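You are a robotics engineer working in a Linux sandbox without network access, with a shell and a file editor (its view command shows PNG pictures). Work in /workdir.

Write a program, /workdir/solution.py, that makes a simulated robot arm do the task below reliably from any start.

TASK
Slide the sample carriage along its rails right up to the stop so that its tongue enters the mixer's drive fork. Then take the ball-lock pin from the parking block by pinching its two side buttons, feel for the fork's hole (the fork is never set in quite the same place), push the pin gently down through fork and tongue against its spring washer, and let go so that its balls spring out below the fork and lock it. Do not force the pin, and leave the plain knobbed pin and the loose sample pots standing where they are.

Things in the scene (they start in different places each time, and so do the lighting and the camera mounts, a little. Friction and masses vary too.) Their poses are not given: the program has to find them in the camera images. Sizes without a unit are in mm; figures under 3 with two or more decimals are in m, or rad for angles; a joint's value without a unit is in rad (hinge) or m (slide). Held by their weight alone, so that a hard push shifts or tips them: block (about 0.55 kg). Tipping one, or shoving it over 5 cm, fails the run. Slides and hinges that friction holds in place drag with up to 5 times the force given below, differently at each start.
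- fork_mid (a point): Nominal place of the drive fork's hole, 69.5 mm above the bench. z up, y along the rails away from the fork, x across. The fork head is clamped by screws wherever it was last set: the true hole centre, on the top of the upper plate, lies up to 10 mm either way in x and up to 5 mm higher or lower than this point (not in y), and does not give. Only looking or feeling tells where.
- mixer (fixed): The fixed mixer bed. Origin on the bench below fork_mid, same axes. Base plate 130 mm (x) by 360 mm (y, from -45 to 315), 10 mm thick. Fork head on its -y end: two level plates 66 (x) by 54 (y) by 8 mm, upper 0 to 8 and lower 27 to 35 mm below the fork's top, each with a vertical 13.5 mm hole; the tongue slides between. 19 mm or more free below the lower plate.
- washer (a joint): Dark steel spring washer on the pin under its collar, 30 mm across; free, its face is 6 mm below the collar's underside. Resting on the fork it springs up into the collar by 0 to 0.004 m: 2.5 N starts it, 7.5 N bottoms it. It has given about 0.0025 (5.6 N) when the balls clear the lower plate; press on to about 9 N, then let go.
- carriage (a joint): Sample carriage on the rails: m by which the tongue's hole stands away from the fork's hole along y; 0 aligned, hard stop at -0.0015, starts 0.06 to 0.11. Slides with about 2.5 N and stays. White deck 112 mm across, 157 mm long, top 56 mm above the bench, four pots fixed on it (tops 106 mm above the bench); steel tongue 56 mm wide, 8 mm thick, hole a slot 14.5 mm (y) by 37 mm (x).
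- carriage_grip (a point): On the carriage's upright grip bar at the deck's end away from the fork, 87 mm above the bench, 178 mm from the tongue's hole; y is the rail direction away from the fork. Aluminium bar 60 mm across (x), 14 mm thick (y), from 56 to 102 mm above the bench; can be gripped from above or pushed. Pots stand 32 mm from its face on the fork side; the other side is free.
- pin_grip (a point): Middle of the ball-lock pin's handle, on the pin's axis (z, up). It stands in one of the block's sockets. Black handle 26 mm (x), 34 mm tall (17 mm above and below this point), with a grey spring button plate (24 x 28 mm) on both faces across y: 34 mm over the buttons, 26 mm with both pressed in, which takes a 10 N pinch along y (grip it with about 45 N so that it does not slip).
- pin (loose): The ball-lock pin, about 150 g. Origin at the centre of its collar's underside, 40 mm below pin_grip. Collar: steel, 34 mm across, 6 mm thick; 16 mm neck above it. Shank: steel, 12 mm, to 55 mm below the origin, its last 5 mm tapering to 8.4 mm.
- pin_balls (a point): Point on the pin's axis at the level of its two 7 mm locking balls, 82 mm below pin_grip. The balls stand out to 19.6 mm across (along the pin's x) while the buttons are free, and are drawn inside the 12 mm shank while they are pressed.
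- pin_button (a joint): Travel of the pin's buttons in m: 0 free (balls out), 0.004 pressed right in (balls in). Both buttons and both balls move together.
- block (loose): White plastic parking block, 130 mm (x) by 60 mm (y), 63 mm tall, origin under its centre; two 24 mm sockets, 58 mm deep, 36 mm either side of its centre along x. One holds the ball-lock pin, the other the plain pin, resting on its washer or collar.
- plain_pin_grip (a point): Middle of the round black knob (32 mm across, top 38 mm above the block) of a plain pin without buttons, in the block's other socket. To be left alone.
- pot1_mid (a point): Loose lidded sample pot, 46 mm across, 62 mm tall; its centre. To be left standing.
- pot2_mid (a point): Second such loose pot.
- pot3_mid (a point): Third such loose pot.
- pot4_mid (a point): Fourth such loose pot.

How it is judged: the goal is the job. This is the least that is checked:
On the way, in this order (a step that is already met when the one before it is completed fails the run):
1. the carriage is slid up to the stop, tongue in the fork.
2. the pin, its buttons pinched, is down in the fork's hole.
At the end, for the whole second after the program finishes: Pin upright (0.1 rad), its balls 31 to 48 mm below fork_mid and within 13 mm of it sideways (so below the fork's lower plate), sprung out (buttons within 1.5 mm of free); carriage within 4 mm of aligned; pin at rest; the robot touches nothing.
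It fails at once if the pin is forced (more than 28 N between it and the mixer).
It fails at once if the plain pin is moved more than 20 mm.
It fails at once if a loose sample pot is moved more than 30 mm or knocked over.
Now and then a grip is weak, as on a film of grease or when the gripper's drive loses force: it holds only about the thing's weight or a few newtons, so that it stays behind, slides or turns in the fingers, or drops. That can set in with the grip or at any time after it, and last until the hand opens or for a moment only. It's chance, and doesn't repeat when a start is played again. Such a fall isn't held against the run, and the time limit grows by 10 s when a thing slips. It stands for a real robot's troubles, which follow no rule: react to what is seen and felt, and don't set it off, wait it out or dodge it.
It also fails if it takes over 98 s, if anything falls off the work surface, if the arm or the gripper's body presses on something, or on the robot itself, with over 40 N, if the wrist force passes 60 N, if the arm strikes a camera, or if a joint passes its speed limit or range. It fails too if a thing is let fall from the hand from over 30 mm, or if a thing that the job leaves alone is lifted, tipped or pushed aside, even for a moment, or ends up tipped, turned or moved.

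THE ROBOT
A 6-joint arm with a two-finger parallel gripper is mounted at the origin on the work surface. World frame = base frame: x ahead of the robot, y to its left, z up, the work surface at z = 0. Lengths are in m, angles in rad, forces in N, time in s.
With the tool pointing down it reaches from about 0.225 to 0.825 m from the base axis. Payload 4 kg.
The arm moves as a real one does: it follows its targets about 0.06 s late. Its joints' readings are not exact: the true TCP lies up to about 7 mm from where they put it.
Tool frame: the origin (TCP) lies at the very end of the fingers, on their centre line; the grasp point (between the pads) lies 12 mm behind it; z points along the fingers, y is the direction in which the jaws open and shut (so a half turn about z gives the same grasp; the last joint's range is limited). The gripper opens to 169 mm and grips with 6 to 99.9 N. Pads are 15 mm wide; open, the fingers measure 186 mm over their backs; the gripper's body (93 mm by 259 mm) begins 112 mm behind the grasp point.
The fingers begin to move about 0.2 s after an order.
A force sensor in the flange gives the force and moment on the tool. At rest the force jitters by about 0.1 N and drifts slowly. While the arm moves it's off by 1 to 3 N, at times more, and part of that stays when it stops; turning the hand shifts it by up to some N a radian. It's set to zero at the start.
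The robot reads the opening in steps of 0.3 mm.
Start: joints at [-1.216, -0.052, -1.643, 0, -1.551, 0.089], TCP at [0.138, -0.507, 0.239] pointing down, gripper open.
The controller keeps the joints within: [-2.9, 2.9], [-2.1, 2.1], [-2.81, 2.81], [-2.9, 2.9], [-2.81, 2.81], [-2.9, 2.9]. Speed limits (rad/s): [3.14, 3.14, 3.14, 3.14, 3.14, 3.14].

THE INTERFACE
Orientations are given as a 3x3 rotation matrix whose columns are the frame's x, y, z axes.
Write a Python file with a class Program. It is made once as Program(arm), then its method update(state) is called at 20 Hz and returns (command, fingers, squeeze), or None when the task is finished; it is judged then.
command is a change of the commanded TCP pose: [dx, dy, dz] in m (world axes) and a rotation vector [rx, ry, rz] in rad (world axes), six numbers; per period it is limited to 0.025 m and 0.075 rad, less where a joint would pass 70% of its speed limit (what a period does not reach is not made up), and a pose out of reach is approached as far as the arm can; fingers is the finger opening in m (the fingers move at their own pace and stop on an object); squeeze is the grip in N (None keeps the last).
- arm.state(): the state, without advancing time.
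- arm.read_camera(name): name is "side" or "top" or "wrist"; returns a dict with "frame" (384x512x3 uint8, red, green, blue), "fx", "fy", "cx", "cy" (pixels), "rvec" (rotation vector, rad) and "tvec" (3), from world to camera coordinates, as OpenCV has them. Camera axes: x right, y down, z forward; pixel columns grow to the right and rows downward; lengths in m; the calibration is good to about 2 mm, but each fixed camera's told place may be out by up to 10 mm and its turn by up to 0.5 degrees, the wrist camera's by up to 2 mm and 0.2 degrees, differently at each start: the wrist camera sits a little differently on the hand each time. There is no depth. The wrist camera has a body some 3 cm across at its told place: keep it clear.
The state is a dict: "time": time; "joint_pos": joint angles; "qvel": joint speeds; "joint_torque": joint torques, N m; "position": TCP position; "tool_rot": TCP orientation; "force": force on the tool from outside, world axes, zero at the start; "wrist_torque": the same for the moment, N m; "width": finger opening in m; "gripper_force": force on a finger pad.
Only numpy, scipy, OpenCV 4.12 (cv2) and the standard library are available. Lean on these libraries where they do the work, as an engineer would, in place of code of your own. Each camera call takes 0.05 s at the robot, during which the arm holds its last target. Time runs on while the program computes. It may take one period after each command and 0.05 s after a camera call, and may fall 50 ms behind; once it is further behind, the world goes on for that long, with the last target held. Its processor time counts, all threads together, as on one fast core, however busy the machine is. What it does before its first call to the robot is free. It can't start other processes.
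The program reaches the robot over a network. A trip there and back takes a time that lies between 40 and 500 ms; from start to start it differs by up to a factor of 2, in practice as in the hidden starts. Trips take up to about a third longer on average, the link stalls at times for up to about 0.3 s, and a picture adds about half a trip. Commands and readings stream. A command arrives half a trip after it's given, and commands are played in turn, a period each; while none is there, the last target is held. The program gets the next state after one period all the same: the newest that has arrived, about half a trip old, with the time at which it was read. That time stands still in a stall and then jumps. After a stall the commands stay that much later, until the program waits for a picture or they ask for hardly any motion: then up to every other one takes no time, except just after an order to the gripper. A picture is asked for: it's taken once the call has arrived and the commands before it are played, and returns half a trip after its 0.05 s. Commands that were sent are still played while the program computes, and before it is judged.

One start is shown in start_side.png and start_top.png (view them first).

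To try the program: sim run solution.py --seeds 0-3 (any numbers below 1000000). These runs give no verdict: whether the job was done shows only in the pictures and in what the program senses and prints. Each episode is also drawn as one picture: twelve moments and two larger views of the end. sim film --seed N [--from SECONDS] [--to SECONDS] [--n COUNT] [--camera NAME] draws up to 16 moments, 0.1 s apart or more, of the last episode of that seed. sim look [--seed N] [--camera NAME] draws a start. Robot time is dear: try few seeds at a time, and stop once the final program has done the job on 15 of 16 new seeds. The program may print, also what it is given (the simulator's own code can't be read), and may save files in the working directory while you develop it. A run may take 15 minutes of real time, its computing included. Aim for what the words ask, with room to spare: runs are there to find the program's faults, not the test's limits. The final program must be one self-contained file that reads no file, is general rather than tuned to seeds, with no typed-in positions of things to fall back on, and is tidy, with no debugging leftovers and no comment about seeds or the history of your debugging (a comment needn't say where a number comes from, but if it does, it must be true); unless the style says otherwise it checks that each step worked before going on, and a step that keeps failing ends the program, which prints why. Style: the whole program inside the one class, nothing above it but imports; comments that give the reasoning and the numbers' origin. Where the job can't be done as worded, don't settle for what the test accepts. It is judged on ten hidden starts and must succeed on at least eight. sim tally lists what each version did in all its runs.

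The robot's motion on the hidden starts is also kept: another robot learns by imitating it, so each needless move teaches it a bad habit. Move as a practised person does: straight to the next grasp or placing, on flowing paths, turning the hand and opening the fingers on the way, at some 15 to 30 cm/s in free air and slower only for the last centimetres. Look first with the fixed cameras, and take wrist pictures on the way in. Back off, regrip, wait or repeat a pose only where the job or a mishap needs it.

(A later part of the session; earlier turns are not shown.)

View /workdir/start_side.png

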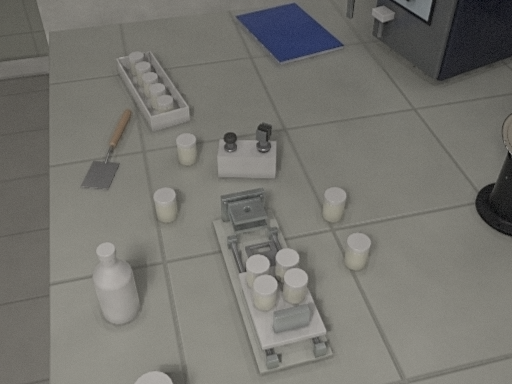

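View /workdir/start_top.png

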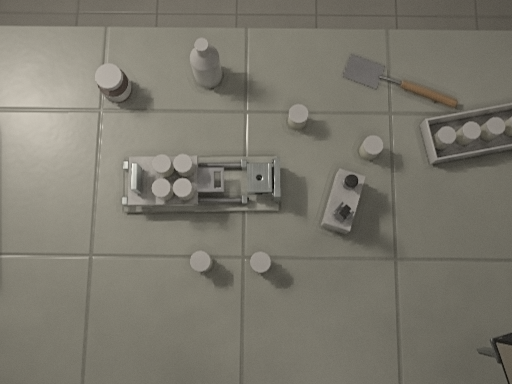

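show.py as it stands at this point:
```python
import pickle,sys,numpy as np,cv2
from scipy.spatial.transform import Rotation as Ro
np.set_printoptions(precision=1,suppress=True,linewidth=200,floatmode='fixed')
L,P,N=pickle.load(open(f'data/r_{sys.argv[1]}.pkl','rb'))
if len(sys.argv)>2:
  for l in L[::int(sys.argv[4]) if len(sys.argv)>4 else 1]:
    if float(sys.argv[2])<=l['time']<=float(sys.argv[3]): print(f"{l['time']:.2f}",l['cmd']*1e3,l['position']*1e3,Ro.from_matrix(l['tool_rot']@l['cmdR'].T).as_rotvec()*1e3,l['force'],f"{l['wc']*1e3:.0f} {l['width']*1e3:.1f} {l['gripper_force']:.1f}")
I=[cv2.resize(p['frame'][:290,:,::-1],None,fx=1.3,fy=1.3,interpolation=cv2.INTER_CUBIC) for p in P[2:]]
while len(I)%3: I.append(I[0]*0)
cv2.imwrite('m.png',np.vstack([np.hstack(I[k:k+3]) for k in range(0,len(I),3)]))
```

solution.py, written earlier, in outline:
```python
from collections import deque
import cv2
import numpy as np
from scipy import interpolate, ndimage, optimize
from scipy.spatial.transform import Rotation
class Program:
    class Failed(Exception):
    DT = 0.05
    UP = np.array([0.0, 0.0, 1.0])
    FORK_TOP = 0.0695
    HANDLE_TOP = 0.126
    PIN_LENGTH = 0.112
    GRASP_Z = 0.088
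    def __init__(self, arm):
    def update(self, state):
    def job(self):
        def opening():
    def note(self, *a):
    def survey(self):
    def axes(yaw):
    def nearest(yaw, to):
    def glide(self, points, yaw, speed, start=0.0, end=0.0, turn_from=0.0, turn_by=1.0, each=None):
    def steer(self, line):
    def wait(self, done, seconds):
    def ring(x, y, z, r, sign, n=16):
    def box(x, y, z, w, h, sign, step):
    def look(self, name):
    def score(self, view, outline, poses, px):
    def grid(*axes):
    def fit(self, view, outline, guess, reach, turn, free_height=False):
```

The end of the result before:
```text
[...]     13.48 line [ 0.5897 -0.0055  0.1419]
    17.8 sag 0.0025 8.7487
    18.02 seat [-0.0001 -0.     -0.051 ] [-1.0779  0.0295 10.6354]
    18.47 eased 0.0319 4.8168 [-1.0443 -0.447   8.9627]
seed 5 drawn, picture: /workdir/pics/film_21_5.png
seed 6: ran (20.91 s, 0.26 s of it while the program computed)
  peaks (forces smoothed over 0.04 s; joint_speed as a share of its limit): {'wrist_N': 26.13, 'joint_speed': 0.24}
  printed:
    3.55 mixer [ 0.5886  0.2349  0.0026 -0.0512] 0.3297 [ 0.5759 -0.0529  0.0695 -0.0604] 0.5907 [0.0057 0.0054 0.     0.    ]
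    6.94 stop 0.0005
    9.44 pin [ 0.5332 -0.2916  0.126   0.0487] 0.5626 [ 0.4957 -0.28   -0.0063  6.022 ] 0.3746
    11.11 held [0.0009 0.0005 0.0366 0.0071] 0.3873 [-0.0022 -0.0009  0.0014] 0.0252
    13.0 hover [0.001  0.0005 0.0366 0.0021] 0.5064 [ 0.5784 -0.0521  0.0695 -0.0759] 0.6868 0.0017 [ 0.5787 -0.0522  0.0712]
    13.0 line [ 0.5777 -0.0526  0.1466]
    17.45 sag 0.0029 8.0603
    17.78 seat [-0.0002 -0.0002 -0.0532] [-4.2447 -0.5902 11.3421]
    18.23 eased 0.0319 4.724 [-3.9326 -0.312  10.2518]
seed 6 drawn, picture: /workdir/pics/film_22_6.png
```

```bash
cd /workdir; python3 show.py 2 13.2 19.5 2;  python3 show.py 4 13.8 19 3; python3 show.py 4 6 8 2; python3 -c "
import pickle,numpy as np,cv2
rows=[]
for k in (3,4,5,6,7):
  r=[]
  for s in range(1,7):
    L,P,N=pickle.load(open(f'data/r_{s}.pkl','rb'))
    r.append(cv2.resize(P[k]['frame'][160:290,185:290,::-1],None,fx=3,fy=3,interpolation=cv2.INTER_CUBIC))
  rows.append(np.hstack(r))
cv2.imwrite('m.png',np.vstack(rows))
"
```

View /workdir/m.png

```text
13.20 [562.0 -54.3 203.5] [557.8 -64.3 208.2] [-2.9 -1.8 10.2] [-0.4  3.7 -2.5] 0 25.2 44.9
13.51 [562.0 -55.0 197.3] [560.7 -53.7 206.5] [-3.0 -0.8  1.8] [-0.8  2.1 -1.5] 0 25.2 44.9
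13.61 [562.2 -55.9 187.7] [561.5 -53.7 206.4] [-3.0 -2.8  1.2] [-0.5  2.1 -0.6] 0 25.2 44.9
13.71 [562.3 -56.7 178.1] [562.8 -54.2 201.3] [-3.3 -5.9  0.7] [-1.0  1.8 -0.8] 0 25.2 44.9
13.81 [562.3 -57.2 168.5] [562.1 -55.2 190.7] [-3.3 -3.3  0.5] [-0.2  2.1 -1.3] 0 25.2 44.9
13.91 [562.3 -57.3 158.8] [561.5 -56.2 180.1] [-3.2 -1.6  0.3] [-0.1  2.2 -2.0] 0 25.2 44.9
14.01 [562.3 -57.3 152.1] [561.3 -57.0 170.1] [-3.5 -0.9  0.1] [-0.9  1.3 -1.8] 0 25.2 44.9
14.11 [562.3 -57.3 148.5] [561.1 -57.5 160.4] [-3.5 -0.5 -0.5] [ 0.4  2.2 -1.9] 0 25.2 44.9
14.21 [562.5 -57.2 145.7] [560.7 -57.8 153.4] [-3.5  0.3 -0.9] [-0.6  2.9 -2.5] 0 25.2 44.9
14.31 [562.8 -57.1 143.7] [560.9 -58.0 149.9] [-3.5 -0.4 -1.2] [ 0.1  3.3 -1.7] 0 25.2 44.9
14.41 [563.1 -57.0 142.3] [561.2 -58.0 147.3] [-3.5 -0.7 -1.2] [ 0.2  2.4 -1.1] 0 25.2 44.9
14.51 [563.2 -56.9 141.0] [561.5 -57.9 145.4] [-3.5 -0.9 -1.1] [-0.1  2.2 -1.9] 0 25.2 44.9
14.61 [563.4 -56.8 139.9] [561.7 -57.7 143.9] [-3.5 -0.8 -0.7] [ 0.2  3.0 -1.3] 0 25.2 44.9
14.71 [563.5 -56.7 138.7] [561.9 -57.3 142.8] [-3.5 -0.8 -0.3] [ 0.2  2.5 -2.0] 0 25.2 44.9
14.81 [563.5 -56.8 137.5] [562.1 -57.0 141.6] [-3.7 -0.8  0.1] [-0.6  2.4 -1.9] 0 25.2 44.9
14.91 [563.5 -56.8 136.3] [562.2 -56.8 140.4] [-3.7 -0.7  0.3] [-0.4  2.5 -1.6] 0 25.2 44.9
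15.01 [563.5 -56.8 135.1] [562.2 -56.7 139.1] [-3.7 -0.6  0.5] [-0.6  2.8 -1.2] 0 25.2 44.9
15.11 [563.5 -56.8 133.9] [562.2 -56.7 137.9] [-3.7 -0.4  0.6] [-1.3  2.7 -1.4] 0 25.2 44.9
15.21 [563.5 -56.8 132.6] [561.7 -56.9 136.7] [-3.7  0.7 -0.0] [-0.7  2.7 -1.5] 0 25.2 44.9
15.31 [563.5 -56.8 130.8] [561.8 -57.1 135.6] [-3.8  0.4 -0.3] [ 0.0  2.7 -1.5] 0 25.2 44.9
15.41 [563.5 -56.8 128.5] [561.5 -57.0 134.2] [-3.8  1.1 -0.0] [ 0.4  2.3 -0.7] 0 25.2 44.9
15.51 [563.5 -56.8 126.3] [561.5 -56.9 132.5] [-3.8  1.1  0.1] [-1.1  2.8 -0.5] 0 25.2 44.9
15.61 [563.5 -56.8 124.0] [561.7 -56.9 130.2] [-4.0  0.8  0.2] [-0.7  2.1 -1.2] 0 25.2 44.9
15.71 [563.5 -56.8 121.7] [561.7 -56.9 127.9] [-4.1  0.6  0.3] [-0.8  1.1 -0.9] 0 25.2 44.9
15.81 [563.5 -56.8 119.7] [561.9 -57.3 125.9] [-4.9  0.2  0.5] [-1.4  1.3  0.7] 0 25.2 44.9
15.91 [563.5 -56.8 117.5] [561.9 -57.4 123.5] [-5.2  0.1  0.5] [-1.3  0.9 -0.5] 0 25.2 44.9
16.01 [563.5 -56.8 115.5] [561.9 -57.4 121.4] [-5.2  0.1  0.5] [-1.6 -0.9  0.4] 0 25.2 44.9
16.11 [563.5 -56.8 113.3] [562.1 -57.4 119.3] [-5.3 -0.3  0.5] [-1.8 -0.2 -0.5] 0 25.2 44.9
16.21 [563.5 -56.8 111.0] [562.2 -57.5 117.2] [-5.4 -0.4  0.6] [-0.4 -0.6 -0.6] 0 25.2 44.9
16.31 [563.5 -56.8 108.9] [562.2 -57.5 115.1] [-5.5 -0.5  0.6] [-1.0 -0.0 -0.2] 0 25.2 44.9
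16.41 [563.5 -56.8 106.6] [562.2 -57.5 112.8] [-5.5 -0.4  0.7] [-1.1 -0.5 -0.9] 0 25.2 44.9
16.51 [563.5 -56.8 104.4] [562.2 -57.5 110.6] [-5.6 -0.5  0.6] [-0.8 -0.7 -0.6] 0 25.2 44.9
16.61 [563.5 -56.8 102.2] [562.2 -57.5 108.4] [-5.7 -0.5  0.8] [-1.8  0.1 -0.5] 0 25.2 44.9
16.71 [563.5 -56.8  99.9] [562.2 -57.6 106.2] [-5.9 -0.4  0.9] [-1.4 -0.8 -0.8] 0 25.2 44.9
16.81 [563.5 -56.8  97.8] [562.2 -57.6 104.0] [-6.0 -0.5  1.1] [-1.3 -1.0 -0.7] 0 25.2 44.9
16.91 [563.5 -56.8  95.7] [562.2 -57.6 101.8] [-6.0 -0.4  1.1] [-1.3 -1.3  0.7] 0 25.2 44.9
17.01 [563.5 -56.8  93.4] [562.1 -57.5  99.6] [-5.8 -0.2  1.0] [-1.1 -1.2 -1.0] 0 25.2 44.9
17.11 [563.5 -56.8  91.2] [562.1 -57.3  97.4] [-5.3 -0.3  0.8] [-1.7 -1.2 -0.2] 0 25.2 44.9
17.21 [563.5 -56.8  89.3] [562.2 -57.0  95.2] [-4.7 -0.5  0.7] [-2.1 -1.1 -0.7] 0 25.2 44.9
17.31 [563.5 -56.8  87.8] [562.2 -56.9  92.9] [-4.4 -0.4  0.6] [-1.9 -1.6 -0.4] 0 25.2 44.9
17.41 [563.5 -56.8  87.1] [562.2 -56.9  91.5] [-4.4 -0.5  0.6] [-3.2 -1.7  3.5] 0 25.2 44.9
17.51 [563.5 -56.8  86.4] [562.2 -57.0  90.4] [-4.4 -0.7  0.6] [-2.9 -2.3  4.4] 0 25.2 44.9
17.61 [563.5 -56.8  86.0] [562.2 -57.0  89.9] [-4.4 -0.8  0.6] [-3.5 -2.5  6.0] 0 25.2 44.9
17.71 [563.5 -56.8  85.7] [562.2 -57.0  89.4] [-4.4 -0.9  0.6] [-3.5 -2.8  6.4] 0 25.2 44.9
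18.02 [563.5 -56.8  85.7] [562.2 -57.0  88.8] [-4.5 -1.0  0.6] [-4.3 -2.4  7.3] 32 25.2 44.9
18.12 [563.5 -56.8  85.7] [562.3 -57.0  88.8] [-4.5 -1.0  0.6] [-4.1 -2.4  7.2] 32 25.2 44.9
18.22 [563.5 -56.8  85.7] [562.3 -57.0  88.8] [-4.5 -1.0  0.7] [-4.3 -2.2  7.3] 32 25.2 44.9
18.32 [563.5 -56.8  85.7] [562.2 -57.0  88.8] [-4.5 -1.0  0.7] [-4.0 -2.3  7.1] 32 25.2 44.9
18.42 [563.5 -56.8  85.7] [562.6 -56.7  88.7] [-3.9 -1.8  0.6] [-3.3 -0.6  5.9] 32 31.2 5.4
18.52 [563.5 -56.8  85.7] [562.6 -56.7  88.7] [-4.0 -1.8  0.6] [-4.0 -1.0  6.1] 44 31.9 4.7
18.62 [563.5 -56.8  85.7] [562.6 -56.8  88.7] [-4.0 -1.8  0.5] [-4.1 -1.2  6.1] 44 32.3 4.6
18.72 [563.5 -56.8  85.7] [562.6 -56.7  88.7] [-4.0 -1.8  0.5] [-3.9 -1.1  6.0] 44 32.3 4.6
18.82 [563.5 -56.8  85.7] [563.0 -56.1  88.5] [-2.3 -3.0  0.3] [-0.5 -0.8  2.1] 44 36.3 0.5
18.92 [563.5 -56.8  86.7] [563.4 -52.8  87.4] [ 3.7 -3.8  0.0] [-0.6  2.8  0.1] 44 43.0 0.0
18.97 [563.5 -56.8  92.8] [563.4 -52.4  87.0] [ 3.7 -3.7  0.6] [-0.4  3.1 -0.3] 44 43.7 0.0
18.97 [563.5 -56.8 104.3] [563.4 -52.4  87.0] [ 3.7 -3.7  0.6] [-0.4  3.1 -0.3] 44 43.7 0.0
19.22 [563.5 -56.8 118.5] [564.0 -53.7  87.0] [-0.5 -4.6  2.5] [ 0.5  2.6 -0.1] 44 44.0 0.0
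19.32 [563.5 -56.8 132.8] [561.0 -54.1  88.3] [-1.3  3.0  2.7] [-0.1  2.7 -1.9] 44 44.0 0.0
19.42 [563.5 -56.8 147.1] [560.0 -54.8  98.0] [-2.1  5.9  2.2] [-0.5  2.1 -2.2] 44 44.0 0.0
14.03 [596.3 -33.9 201.5] [594.5 -32.2 207.0] [-2.0 -2.7 -1.0] [ 5.5 -2.2 -0.9] 0 25.2 45.0
14.18 [596.9 -34.6 187.9] [594.5 -32.8 205.8] [-3.0 -0.5 -0.6] [ 5.8 -1.6 -0.6] 0 25.2 45.0
14.32 [597.3 -35.0 173.3] [597.1 -33.5 194.1] [-3.3 -4.8  0.5] [ 6.9 -2.2 -1.5] 0 25.2 45.0
14.47 [597.4 -35.1 159.4] [596.6 -34.4 177.8] [-3.4 -1.7  0.4] [ 5.7 -2.1 -0.6] 0 25.2 45.0
14.62 [597.4 -35.1 153.0] [596.1 -34.9 163.0] [-3.4 -0.5  0.0] [ 5.5 -0.9 -1.4] 0 25.2 45.0
14.78 [597.8 -35.2 149.2] [596.0 -35.0 155.2] [-3.5 -0.2  0.0] [ 5.9 -2.4 -1.5] 0 25.2 45.0
14.93 [598.1 -35.2 146.8] [596.5 -35.1 151.4] [-3.6 -0.8  0.2] [ 6.2 -2.3 -1.5] 0 25.2 45.0
15.07 [598.3 -35.2 145.0] [596.8 -35.1 148.8] [-3.6 -0.8  0.3] [ 5.6 -2.5 -1.6] 0 25.2 45.0
15.22 [598.4 -35.2 143.2] [597.0 -35.1 146.9] [-3.6 -0.8  0.2] [ 5.8 -1.6 -1.7] 0 25.2 45.0
15.38 [598.4 -35.2 141.5] [597.1 -35.1 145.1] [-3.6 -0.7  0.3] [ 5.6 -1.8 -0.6] 0 25.2 45.0
15.53 [598.4 -35.2 139.8] [597.4 -34.8 143.4] [-3.6 -1.1  0.8] [ 6.2 -1.5 -1.1] 0 25.2 45.0
15.68 [598.4 -35.2 138.1] [597.4 -34.8 141.7] [-3.5 -1.3  0.8] [ 6.3 -1.0 -0.7] 0 25.2 45.0
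15.82 [598.4 -35.2 136.0] [597.4 -34.8 140.0] [-3.5 -1.2  0.8] [ 6.1 -0.9 -0.8] 0 25.2 44.9
15.97 [598.4 -35.2 132.7] [597.4 -34.8 138.0] [-3.5 -1.1  0.8] [ 6.3 -0.2 -1.6] 0 25.2 44.9
16.12 [598.4 -35.2 129.1] [597.4 -34.8 135.0] [-3.5 -1.2  0.8] [ 6.8 -0.4 -1.6] 0 25.2 44.9
16.27 [598.4 -35.2 125.5] [597.3 -34.9 131.5] [-3.5 -1.0  0.7] [ 6.6 -1.4 -1.9] 0 25.2 44.9
16.43 [598.4 -35.2 122.1] [597.3 -34.9 127.7] [-3.5 -0.9  0.6] [ 6.9 -0.4 -0.5] 0 25.2 44.9
16.57 [598.4 -35.2 118.6] [597.2 -34.9 124.1] [-3.5 -0.7  0.6] [ 7.8  0.2 -1.6] 0 25.2 44.9
16.73 [598.4 -35.2 115.1] [597.2 -34.9 120.7] [-3.5 -0.7  0.7] [ 7.5 -0.4 -1.3] 0 25.2 44.9
16.88 [598.4 -35.2 111.6] [597.2 -34.9 117.2] [-3.5 -0.7  0.6] [ 6.8 -0.8 -1.3] 0 25.2 44.9
17.02 [598.4 -35.2 108.3] [597.2 -34.9 113.7] [-3.4 -0.7  0.7] [ 7.5  0.6 -0.9] 0 25.2 44.9
17.18 [598.4 -35.2 104.9] [597.2 -34.9 110.4] [-3.4 -0.8  3.2] [ 6.7  0.0 -0.8] 0 25.2 44.9
17.32 [598.4 -35.2 101.5] [597.2 -34.9 107.0] [-3.4 -0.8  3.7] [ 7.9  0.6 -0.4] 0 25.2 44.9
17.48 [598.4 -35.2  98.1] [597.2 -34.9 103.6] [-3.4 -0.7  2.1] [ 8.4  0.0 -1.2] 0 25.2 44.9
17.62 [598.4 -35.2  94.7] [597.2 -34.9 100.2] [-3.4 -0.7  1.3] [ 7.5  0.2 -1.2] 0 25.2 44.9
17.77 [598.4 -35.2  93.2] [597.3 -35.0  97.5] [-3.4 -1.0  0.9] [ 7.1 -0.3  3.8] 0 25.2 44.9
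17.93 [598.4 -35.2  92.5] [597.4 -35.0  95.9] [-3.6 -1.4  0.6] [6.1 0.3 5.9] 0 25.2 44.9
18.24 [598.4 -35.2  92.5] [597.5 -35.1  95.3] [-3.6 -1.7  0.7] [ 5.8 -0.1  7.3] 32 25.2 44.9
18.39 [598.4 -35.2  92.5] [597.4 -35.1  95.3] [-3.7 -1.7  0.7] [ 5.9 -0.2  7.3] 32 25.2 44.9
18.54 [598.4 -35.2  92.5] [597.4 -35.5  95.3] [-4.4 -1.5  0.7] [ 5.8 -1.4  6.2] 32 30.2 6.0
18.69 [598.4 -35.2  92.5] [597.3 -35.6  95.2] [-4.5 -1.3  0.6] [ 5.8 -1.3  6.1] 44 31.9 4.6
18.84 [598.4 -35.2  92.5] [597.3 -35.6  95.1] [-4.6 -1.3  0.6] [ 5.6 -1.2  6.0] 44 32.3 4.6
18.99 [598.4 -35.2  92.5] [596.8 -35.9  94.4] [-5.1  0.1  0.5] [ 5.5 -2.2  0.2] 44 40.3 0.0
6.04 [633.1 165.9  80.0] [640.1 208.2  81.0] [ 3.5 -6.6  8.7] [12.9  6.4 -6.4] 0 0.3 4.2
6.14 [632.1 160.5  80.0] [638.4 198.5  81.0] [ 3.5 -6.7  8.8] [13.1  5.9 -6.6] 0 0.3 4.2
6.24 [631.7 158.1  80.0] [636.8 188.6  81.1] [ 3.4 -6.9  8.8] [12.5  6.5 -5.2] 0 0.3 4.2
6.34 [631.3 155.6  80.0] [635.2 178.8  81.1] [ 3.3 -6.9  8.8] [12.4  5.9 -6.3] 0 0.3 4.2
6.44 [630.8 153.1  80.0] [633.6 169.7  81.2] [ 3.1 -6.7  8.3] [12.0  5.3 -5.9] 0 0.3 4.0
6.54 [630.4 150.7  80.0] [632.8 165.0  81.2] [ 3.0 -6.5  8.0] [12.2  5.2 -5.0] 0 0.3 4.0
6.64 [630.0 148.2  80.0] [632.4 162.7  81.3] [ 3.1 -6.8  8.3] [12.3  5.0 -5.3] 0 0.3 4.0
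6.74 [629.6 145.7  80.0] [632.0 160.3  81.2] [ 3.1 -6.8  8.5] [12.7  5.8 -5.1] 0 0.3 4.0
6.84 [629.1 143.3  80.0] [631.6 157.9  81.3] [ 3.1 -7.0  8.7] [13.2  5.9 -5.3] 0 0.3 4.0
6.94 [628.7 140.8  80.0] [631.2 155.5  81.2] [ 3.2 -7.0  8.7] [12.2  4.6 -4.9] 0 0.3 5.7
7.04 [628.3 138.3  80.0] [631.3 155.5  81.3] [ 6.9 -8.7  9.3] [13.6 12.5 -6.3] 0 0.3 7.5
7.14 [628.2 137.9  80.0] [631.3 155.5  81.4] [ 10.4 -10.5  10.1] [15.5 16.4 -7.3] 0 0.3 9.6
7.24 [629.1 142.9  80.3] [631.3 155.5  81.4] [ 13.9 -12.1  11.0] [16.8 20.4 -8.0] 0 0.3 11.5
7.34 [630.6 151.5  80.8] [631.4 155.5  81.5] [ 17.3 -13.7  11.9] [18.4 24.8 -8.9] 0 0.3 13.5
7.44 [632.1 160.2  81.2] [631.4 155.5  81.5] [ 20.7 -15.3  12.7] [ 19.2  27.9 -10.6] 0 0.3 15.4
7.54 [633.3 166.7  82.9] [631.3 155.6  81.5] [ 20.5 -15.5  11.7] [ 20.6  21.9 -10.9] 0 0.3 12.4
7.64 [634.2 171.9  93.4] [631.3 155.7  81.5] [ 12.9 -13.3   4.6] [14.9  9.0 -8.4] 0 0.3 5.7
7.74 [634.5 174.8 111.1] [629.2 156.3  82.5] [ 0.1 -3.6 -6.8] [ 6.1 -2.0  0.1] 0 0.3 0.0
7.84 [633.5 173.7 134.9] [629.6 160.3  83.0] [ -3.1   0.7 -26.4] [ 6.0 -1.7 -0.4] 0 0.3 0.0
7.94 [629.2 163.6 161.7] [632.1 166.2  86.3] [ -2.8  -1.3 -44.6] [ 5.7 -1.1 -2.1] 0 0.3 0.0
```

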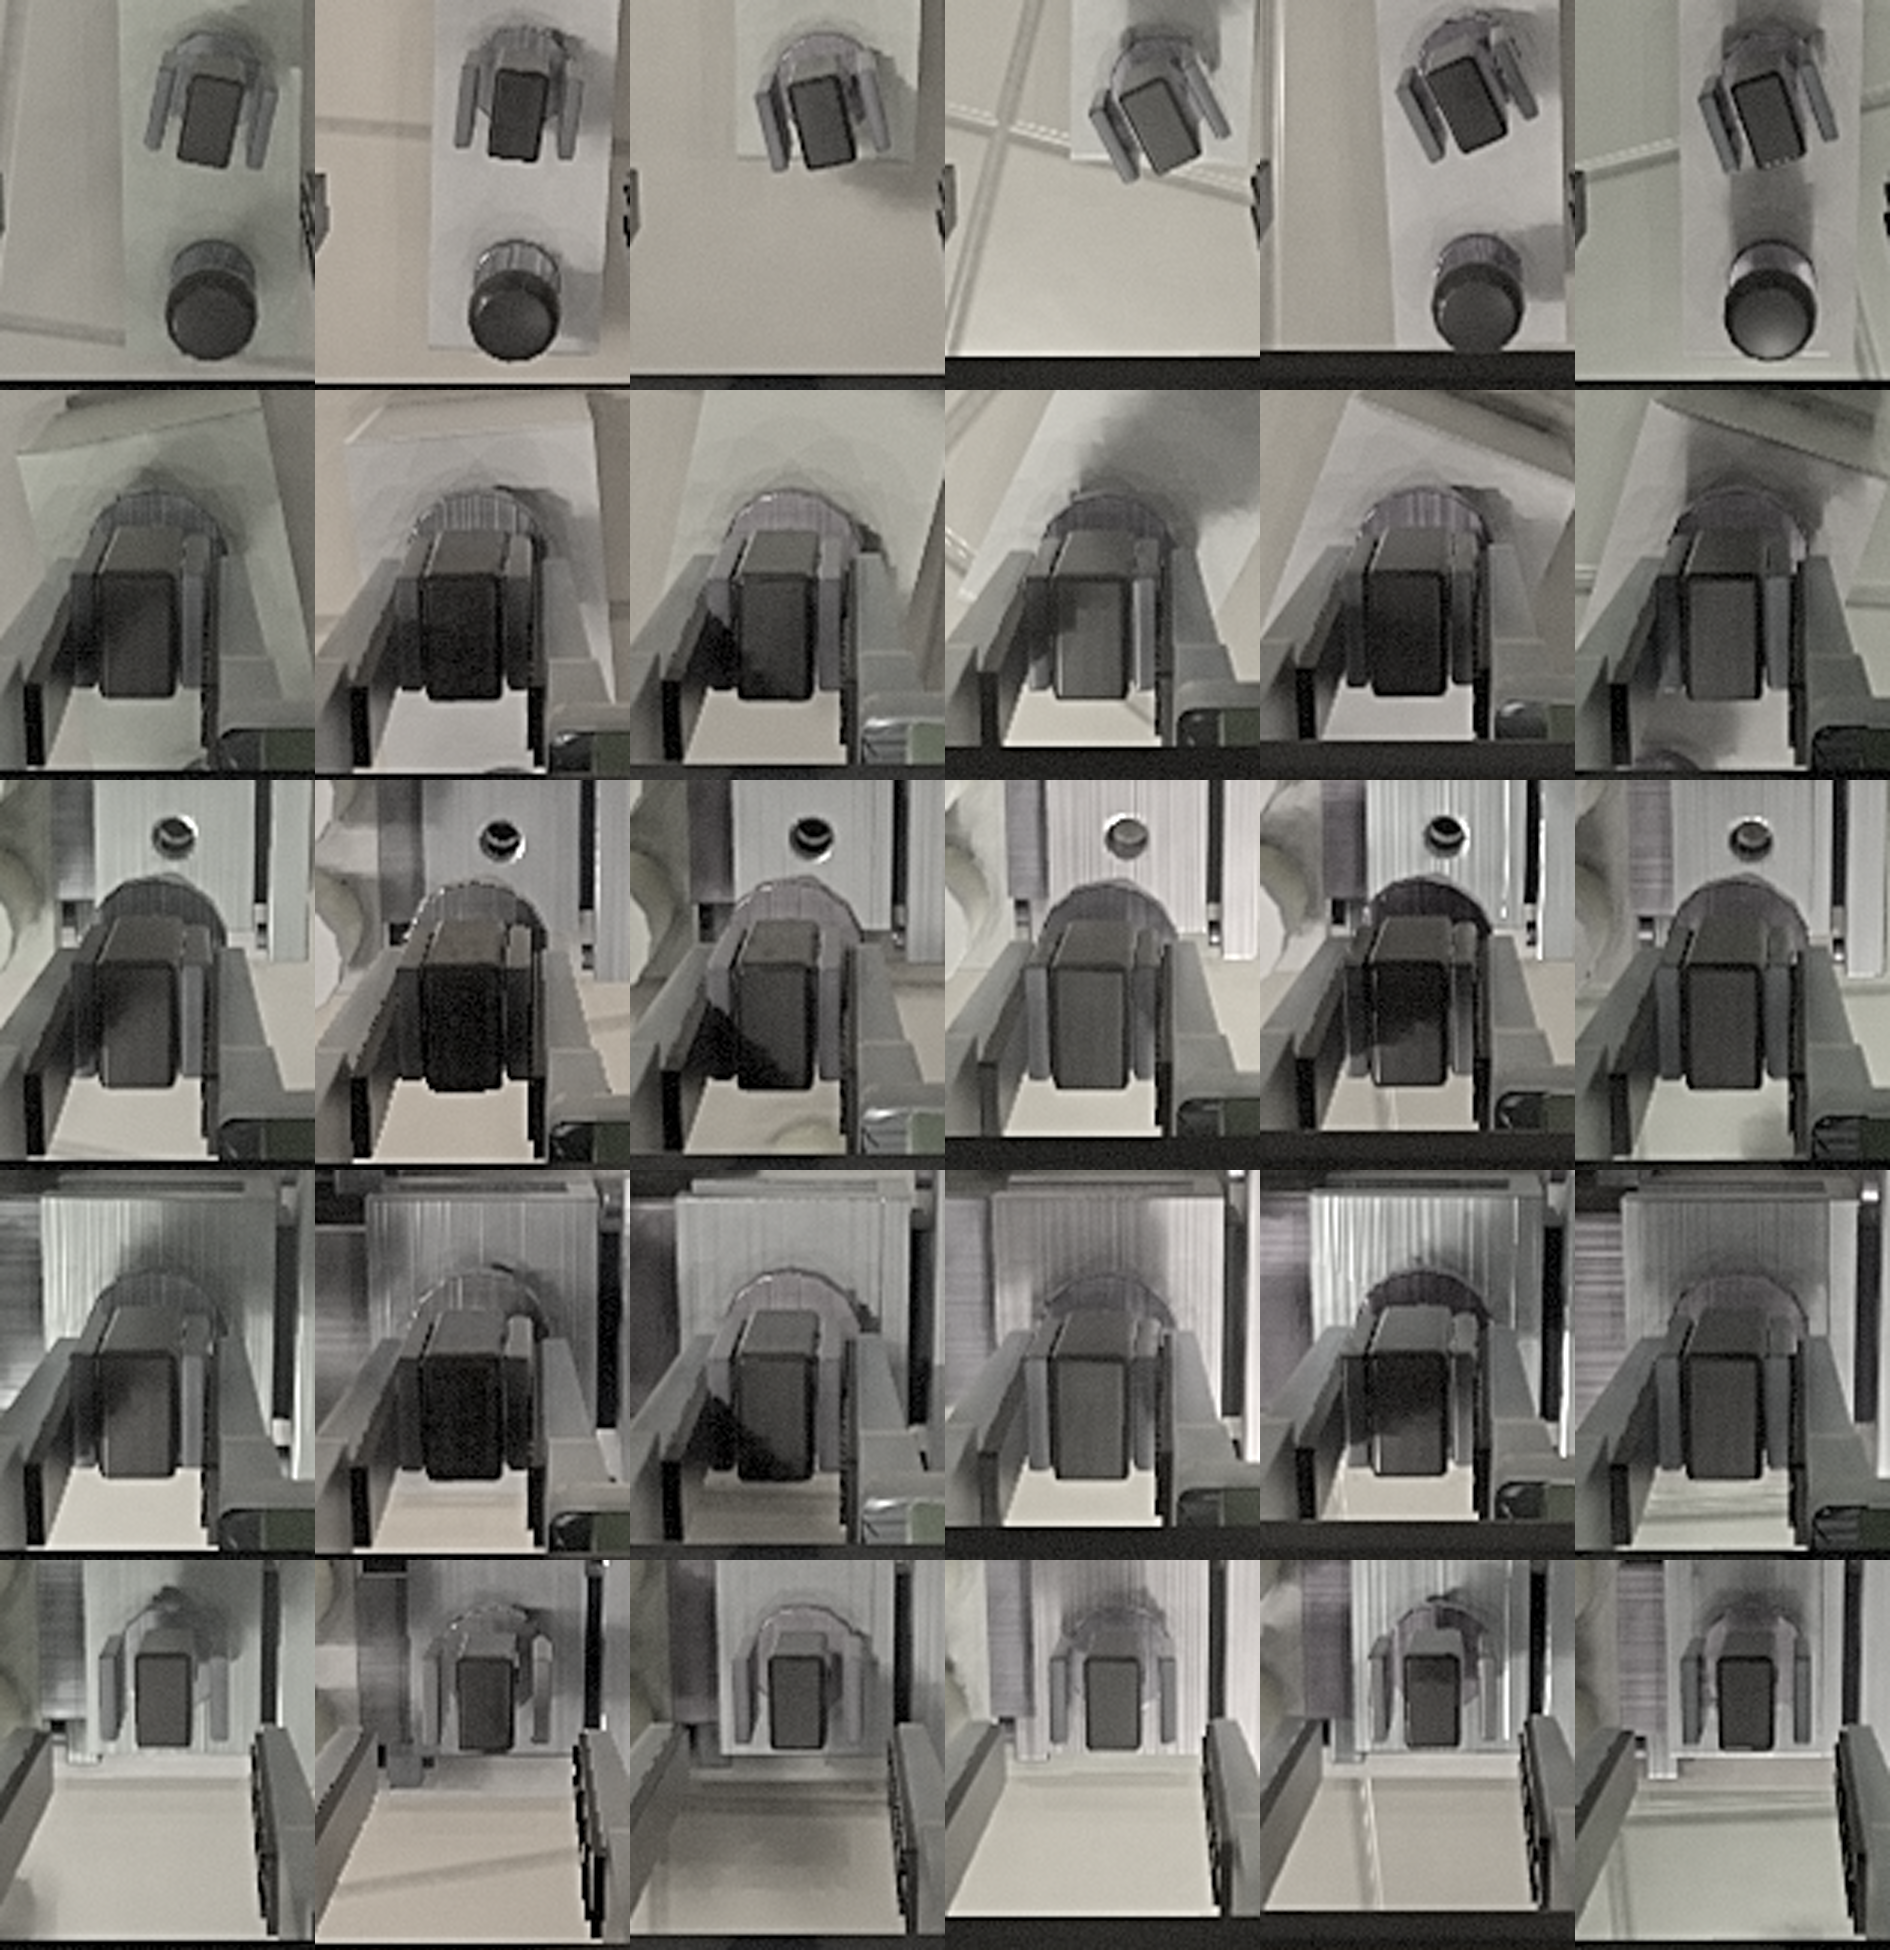

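```bash
cd /workdir; cat > t3.py <<'E'
import pickle,numpy as np,cv2
from solution import Program
from scipy.spatial.transform import Rotation
np.set_printoptions(precision=4,suppress=True,linewidth=200)
class A:
    def read_camera(s,n): return s.c
a=A();p=Program(a)
def V(c): a.c=c; return p.look('x')
ring,box=p.ring,p.box
for name,B in dict(old=p.block,new=np.vstack([ring(-36,0,94,16,-1,24),ring(-36,0,66,14,-1,8),box(0,0,63,130,60,0,10),ring(36,0,122,12,-1,12),ring(36,0,108,14,-1,12),ring(36,0,71,17,-1,12)]),
   new2=np.vstack([ring(-36,0,94,16,-1,24),ring(-36,0,66,14,-1,8),box(0,0,63,130,60,1,10),ring(36,0,122,12,-1,12),ring(36,0,108,14,-1,12),ring(36,0,71,17,-1,12)])).items():
  out=[]
  for k in range(12):
    d=pickle.load(open(f'data/f_{k}.pkl','rb'));top,side=V(d['top']),V(d['side']);r=[]
    for g in p.candidates(top,B,ring(0,0,95,16,-1,12),[(-36,0)]):
        b,q=p.fit(top,B,g,.006,.1);r.append((q+p.fit(side,B,b,.035,.05)[1],b))
    r.sort(key=lambda x:-x[0]);out.append(f'{r[0][0]:.2f}/{r[0][0]-r[1][0]:.2f}/{r[0][1][3]:.1f}')
  print(name,*out)
for k in range(0,7):
    L,P,N=pickle.load(open(f'data/r_{k}.pkl','rb'));N={n[1]:n[2:] for n in N}
    v=V(P[3]);pin=N['pin'][0];blk=N['pin'][2];kn=np.r_[blk[:2]-.036*p.axes(blk[3])[1][:2],.126,0]
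    R=ring(0,0,-32,16,-1,24)
    print(k,'handle on pin/knob',p.fit(v,p.handle,pin,.018,1.57)[1].round(2),p.fit(v,p.handle,kn,.018,1.57)[1].round(2),'ring on pin/knob',p.fit(v,R,pin,.018,0)[1].round(2),p.fit(v,R,kn,.018,0)[1].round(2),'socket',p.fit(V(P[5]),p.handle,pin,.018,1.57)[1].round(2),end=' ')
    # bracket
    h=N['hover'][5];yaw=N['mixer'][0][3];al,ac=p.axes(yaw)
    best=max((p.score(V(P[2]),box(0,0,0,88,12,0,5),g,1)[0]+p.score(V(P[5]),box(0,0,0,88,12,0,5),g,1)[0],z,y) for z in np.arange(.07,.105,.002) for y in np.arange(.034,.046,.001) for g in [np.r_[(h-y*al)[:2],z,yaw]]) if k<3 else 0
    print('bracket',np.array(best))
    st=P[4]['st'];T=np.eye(4);T[:3,:3]=st['tool_rot']@np.diag([1,-1,-1]);T[:3,3]=st['position'];HP=V(P[4])['P']@T
    held=N['held'][0]
    arc=ring(0,0,-54,17,-1,48);arc=arc[arc[:,3]>.5]
    O=np.vstack([box(0,0,0,25,15,-1,2.5),arc]);O[:,2]+=.017
    for i in (4,5,6):
        if k==0 and i==6: continue
        v=dict(V(P[i]),P=HP);res=[]
        for t in np.arange(-.2,.2,.005):
            o=O.copy();o[:,:3]=Rotation.from_euler('y',t).apply(O[:,:3])
            dz=np.arange(-.04,.02,.0005);g=p.grid([held[0]],[held[1]],held[2]-.017+dz,[0]);sc=p.score(v,o,g,1);res.append((sc.max(),t,dz[sc.argmax()]))
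        print('   ',np.array(max(res)),end='')
    print()
E
python3 t3.py
```

```text
old 0.73/0.22/3.4 0.63/0.19/0.1 0.59/0.10/0.1 0.69/0.09/3.1 0.73/0.18/3.4 0.70/0.21/0.0 0.70/0.20/6.0 0.69/0.12/6.2 0.71/0.18/3.0 0.56/0.14/3.2 0.56/0.12/0.2 0.82/0.26/6.2
new 0.77/0.15/3.4 0.68/0.16/0.1 0.72/0.12/0.0 0.74/0.10/3.1 0.76/0.12/3.4 0.75/0.18/0.1 0.74/0.16/6.0 0.75/0.14/6.2 0.71/0.18/3.0 0.64/0.14/3.1 0.63/0.11/0.2 0.78/0.15/6.2
new2 0.71/0.19/3.4 0.62/0.17/0.1 0.60/0.10/0.0 0.69/0.11/3.1 0.70/0.17/3.4 0.67/0.17/0.1 0.65/0.17/6.0 0.66/0.12/6.2 0.64/0.19/3.0 0.55/0.12/3.2 0.54/0.08/0.2 0.75/0.15/6.2
0 handle on pin/knob 0.65 0.33 ring on pin/knob 0.27 0.4 socket 0.12 bracket [0.7494 0.072  0.04  ]
    [0.3193 0.08   0.003 ]    [0.4907 0.015  0.0015]
1 handle on pin/knob 0.57 0.38 ring on pin/knob 0.19 0.44 socket 0.37 bracket [0.7733 0.072  0.04  ]
    [0.2974 0.015  0.    ]    [0.4289 0.01   0.    ]    [0.328 0.01  0.   ]
2 handle on pin/knob 0.61 0.44 ring on pin/knob 0.26 0.5 socket 0.03 bracket [0.75  0.072 0.04 ]
    [0.3302 0.025  0.001 ]    [0.4033 0.03   0.001 ]    [ 0.3102 -0.05   -0.001 ]
3 handle on pin/knob 0.62 0.29 ring on pin/knob 0.29 0.36 socket 0.44 bracket 0
    [ 0.3845 -0.01   -0.0005]    [ 0.3834 -0.01   -0.0005]    [ 0.3518 -0.01   -0.0005]
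4 handle on pin/knob 0.51 0.28 ring on pin/knob 0.28 0.29 socket 0.33 bracket 0
    [0.3796 0.035  0.001 ]    [0.5028 0.035  0.001 ]    [0.3952 0.03   0.0015]
5 handle on pin/knob 0.62 0.29 ring on pin/knob 0.34 0.33 socket 0.01 bracket 0
    [0.365  0.01   0.0005]    [0.4668 0.02   0.001 ]    [0.4908 0.025  0.001 ]
6 handle on pin/knob 0.56 0.4 ring on pin/knob 0.24 0.62 socket 0.15 bracket 0
    [0.323  0.015  0.0005]    [0.5367 0.005  0.    ]    [ 0.3876 -0.005  -0.0005]
```

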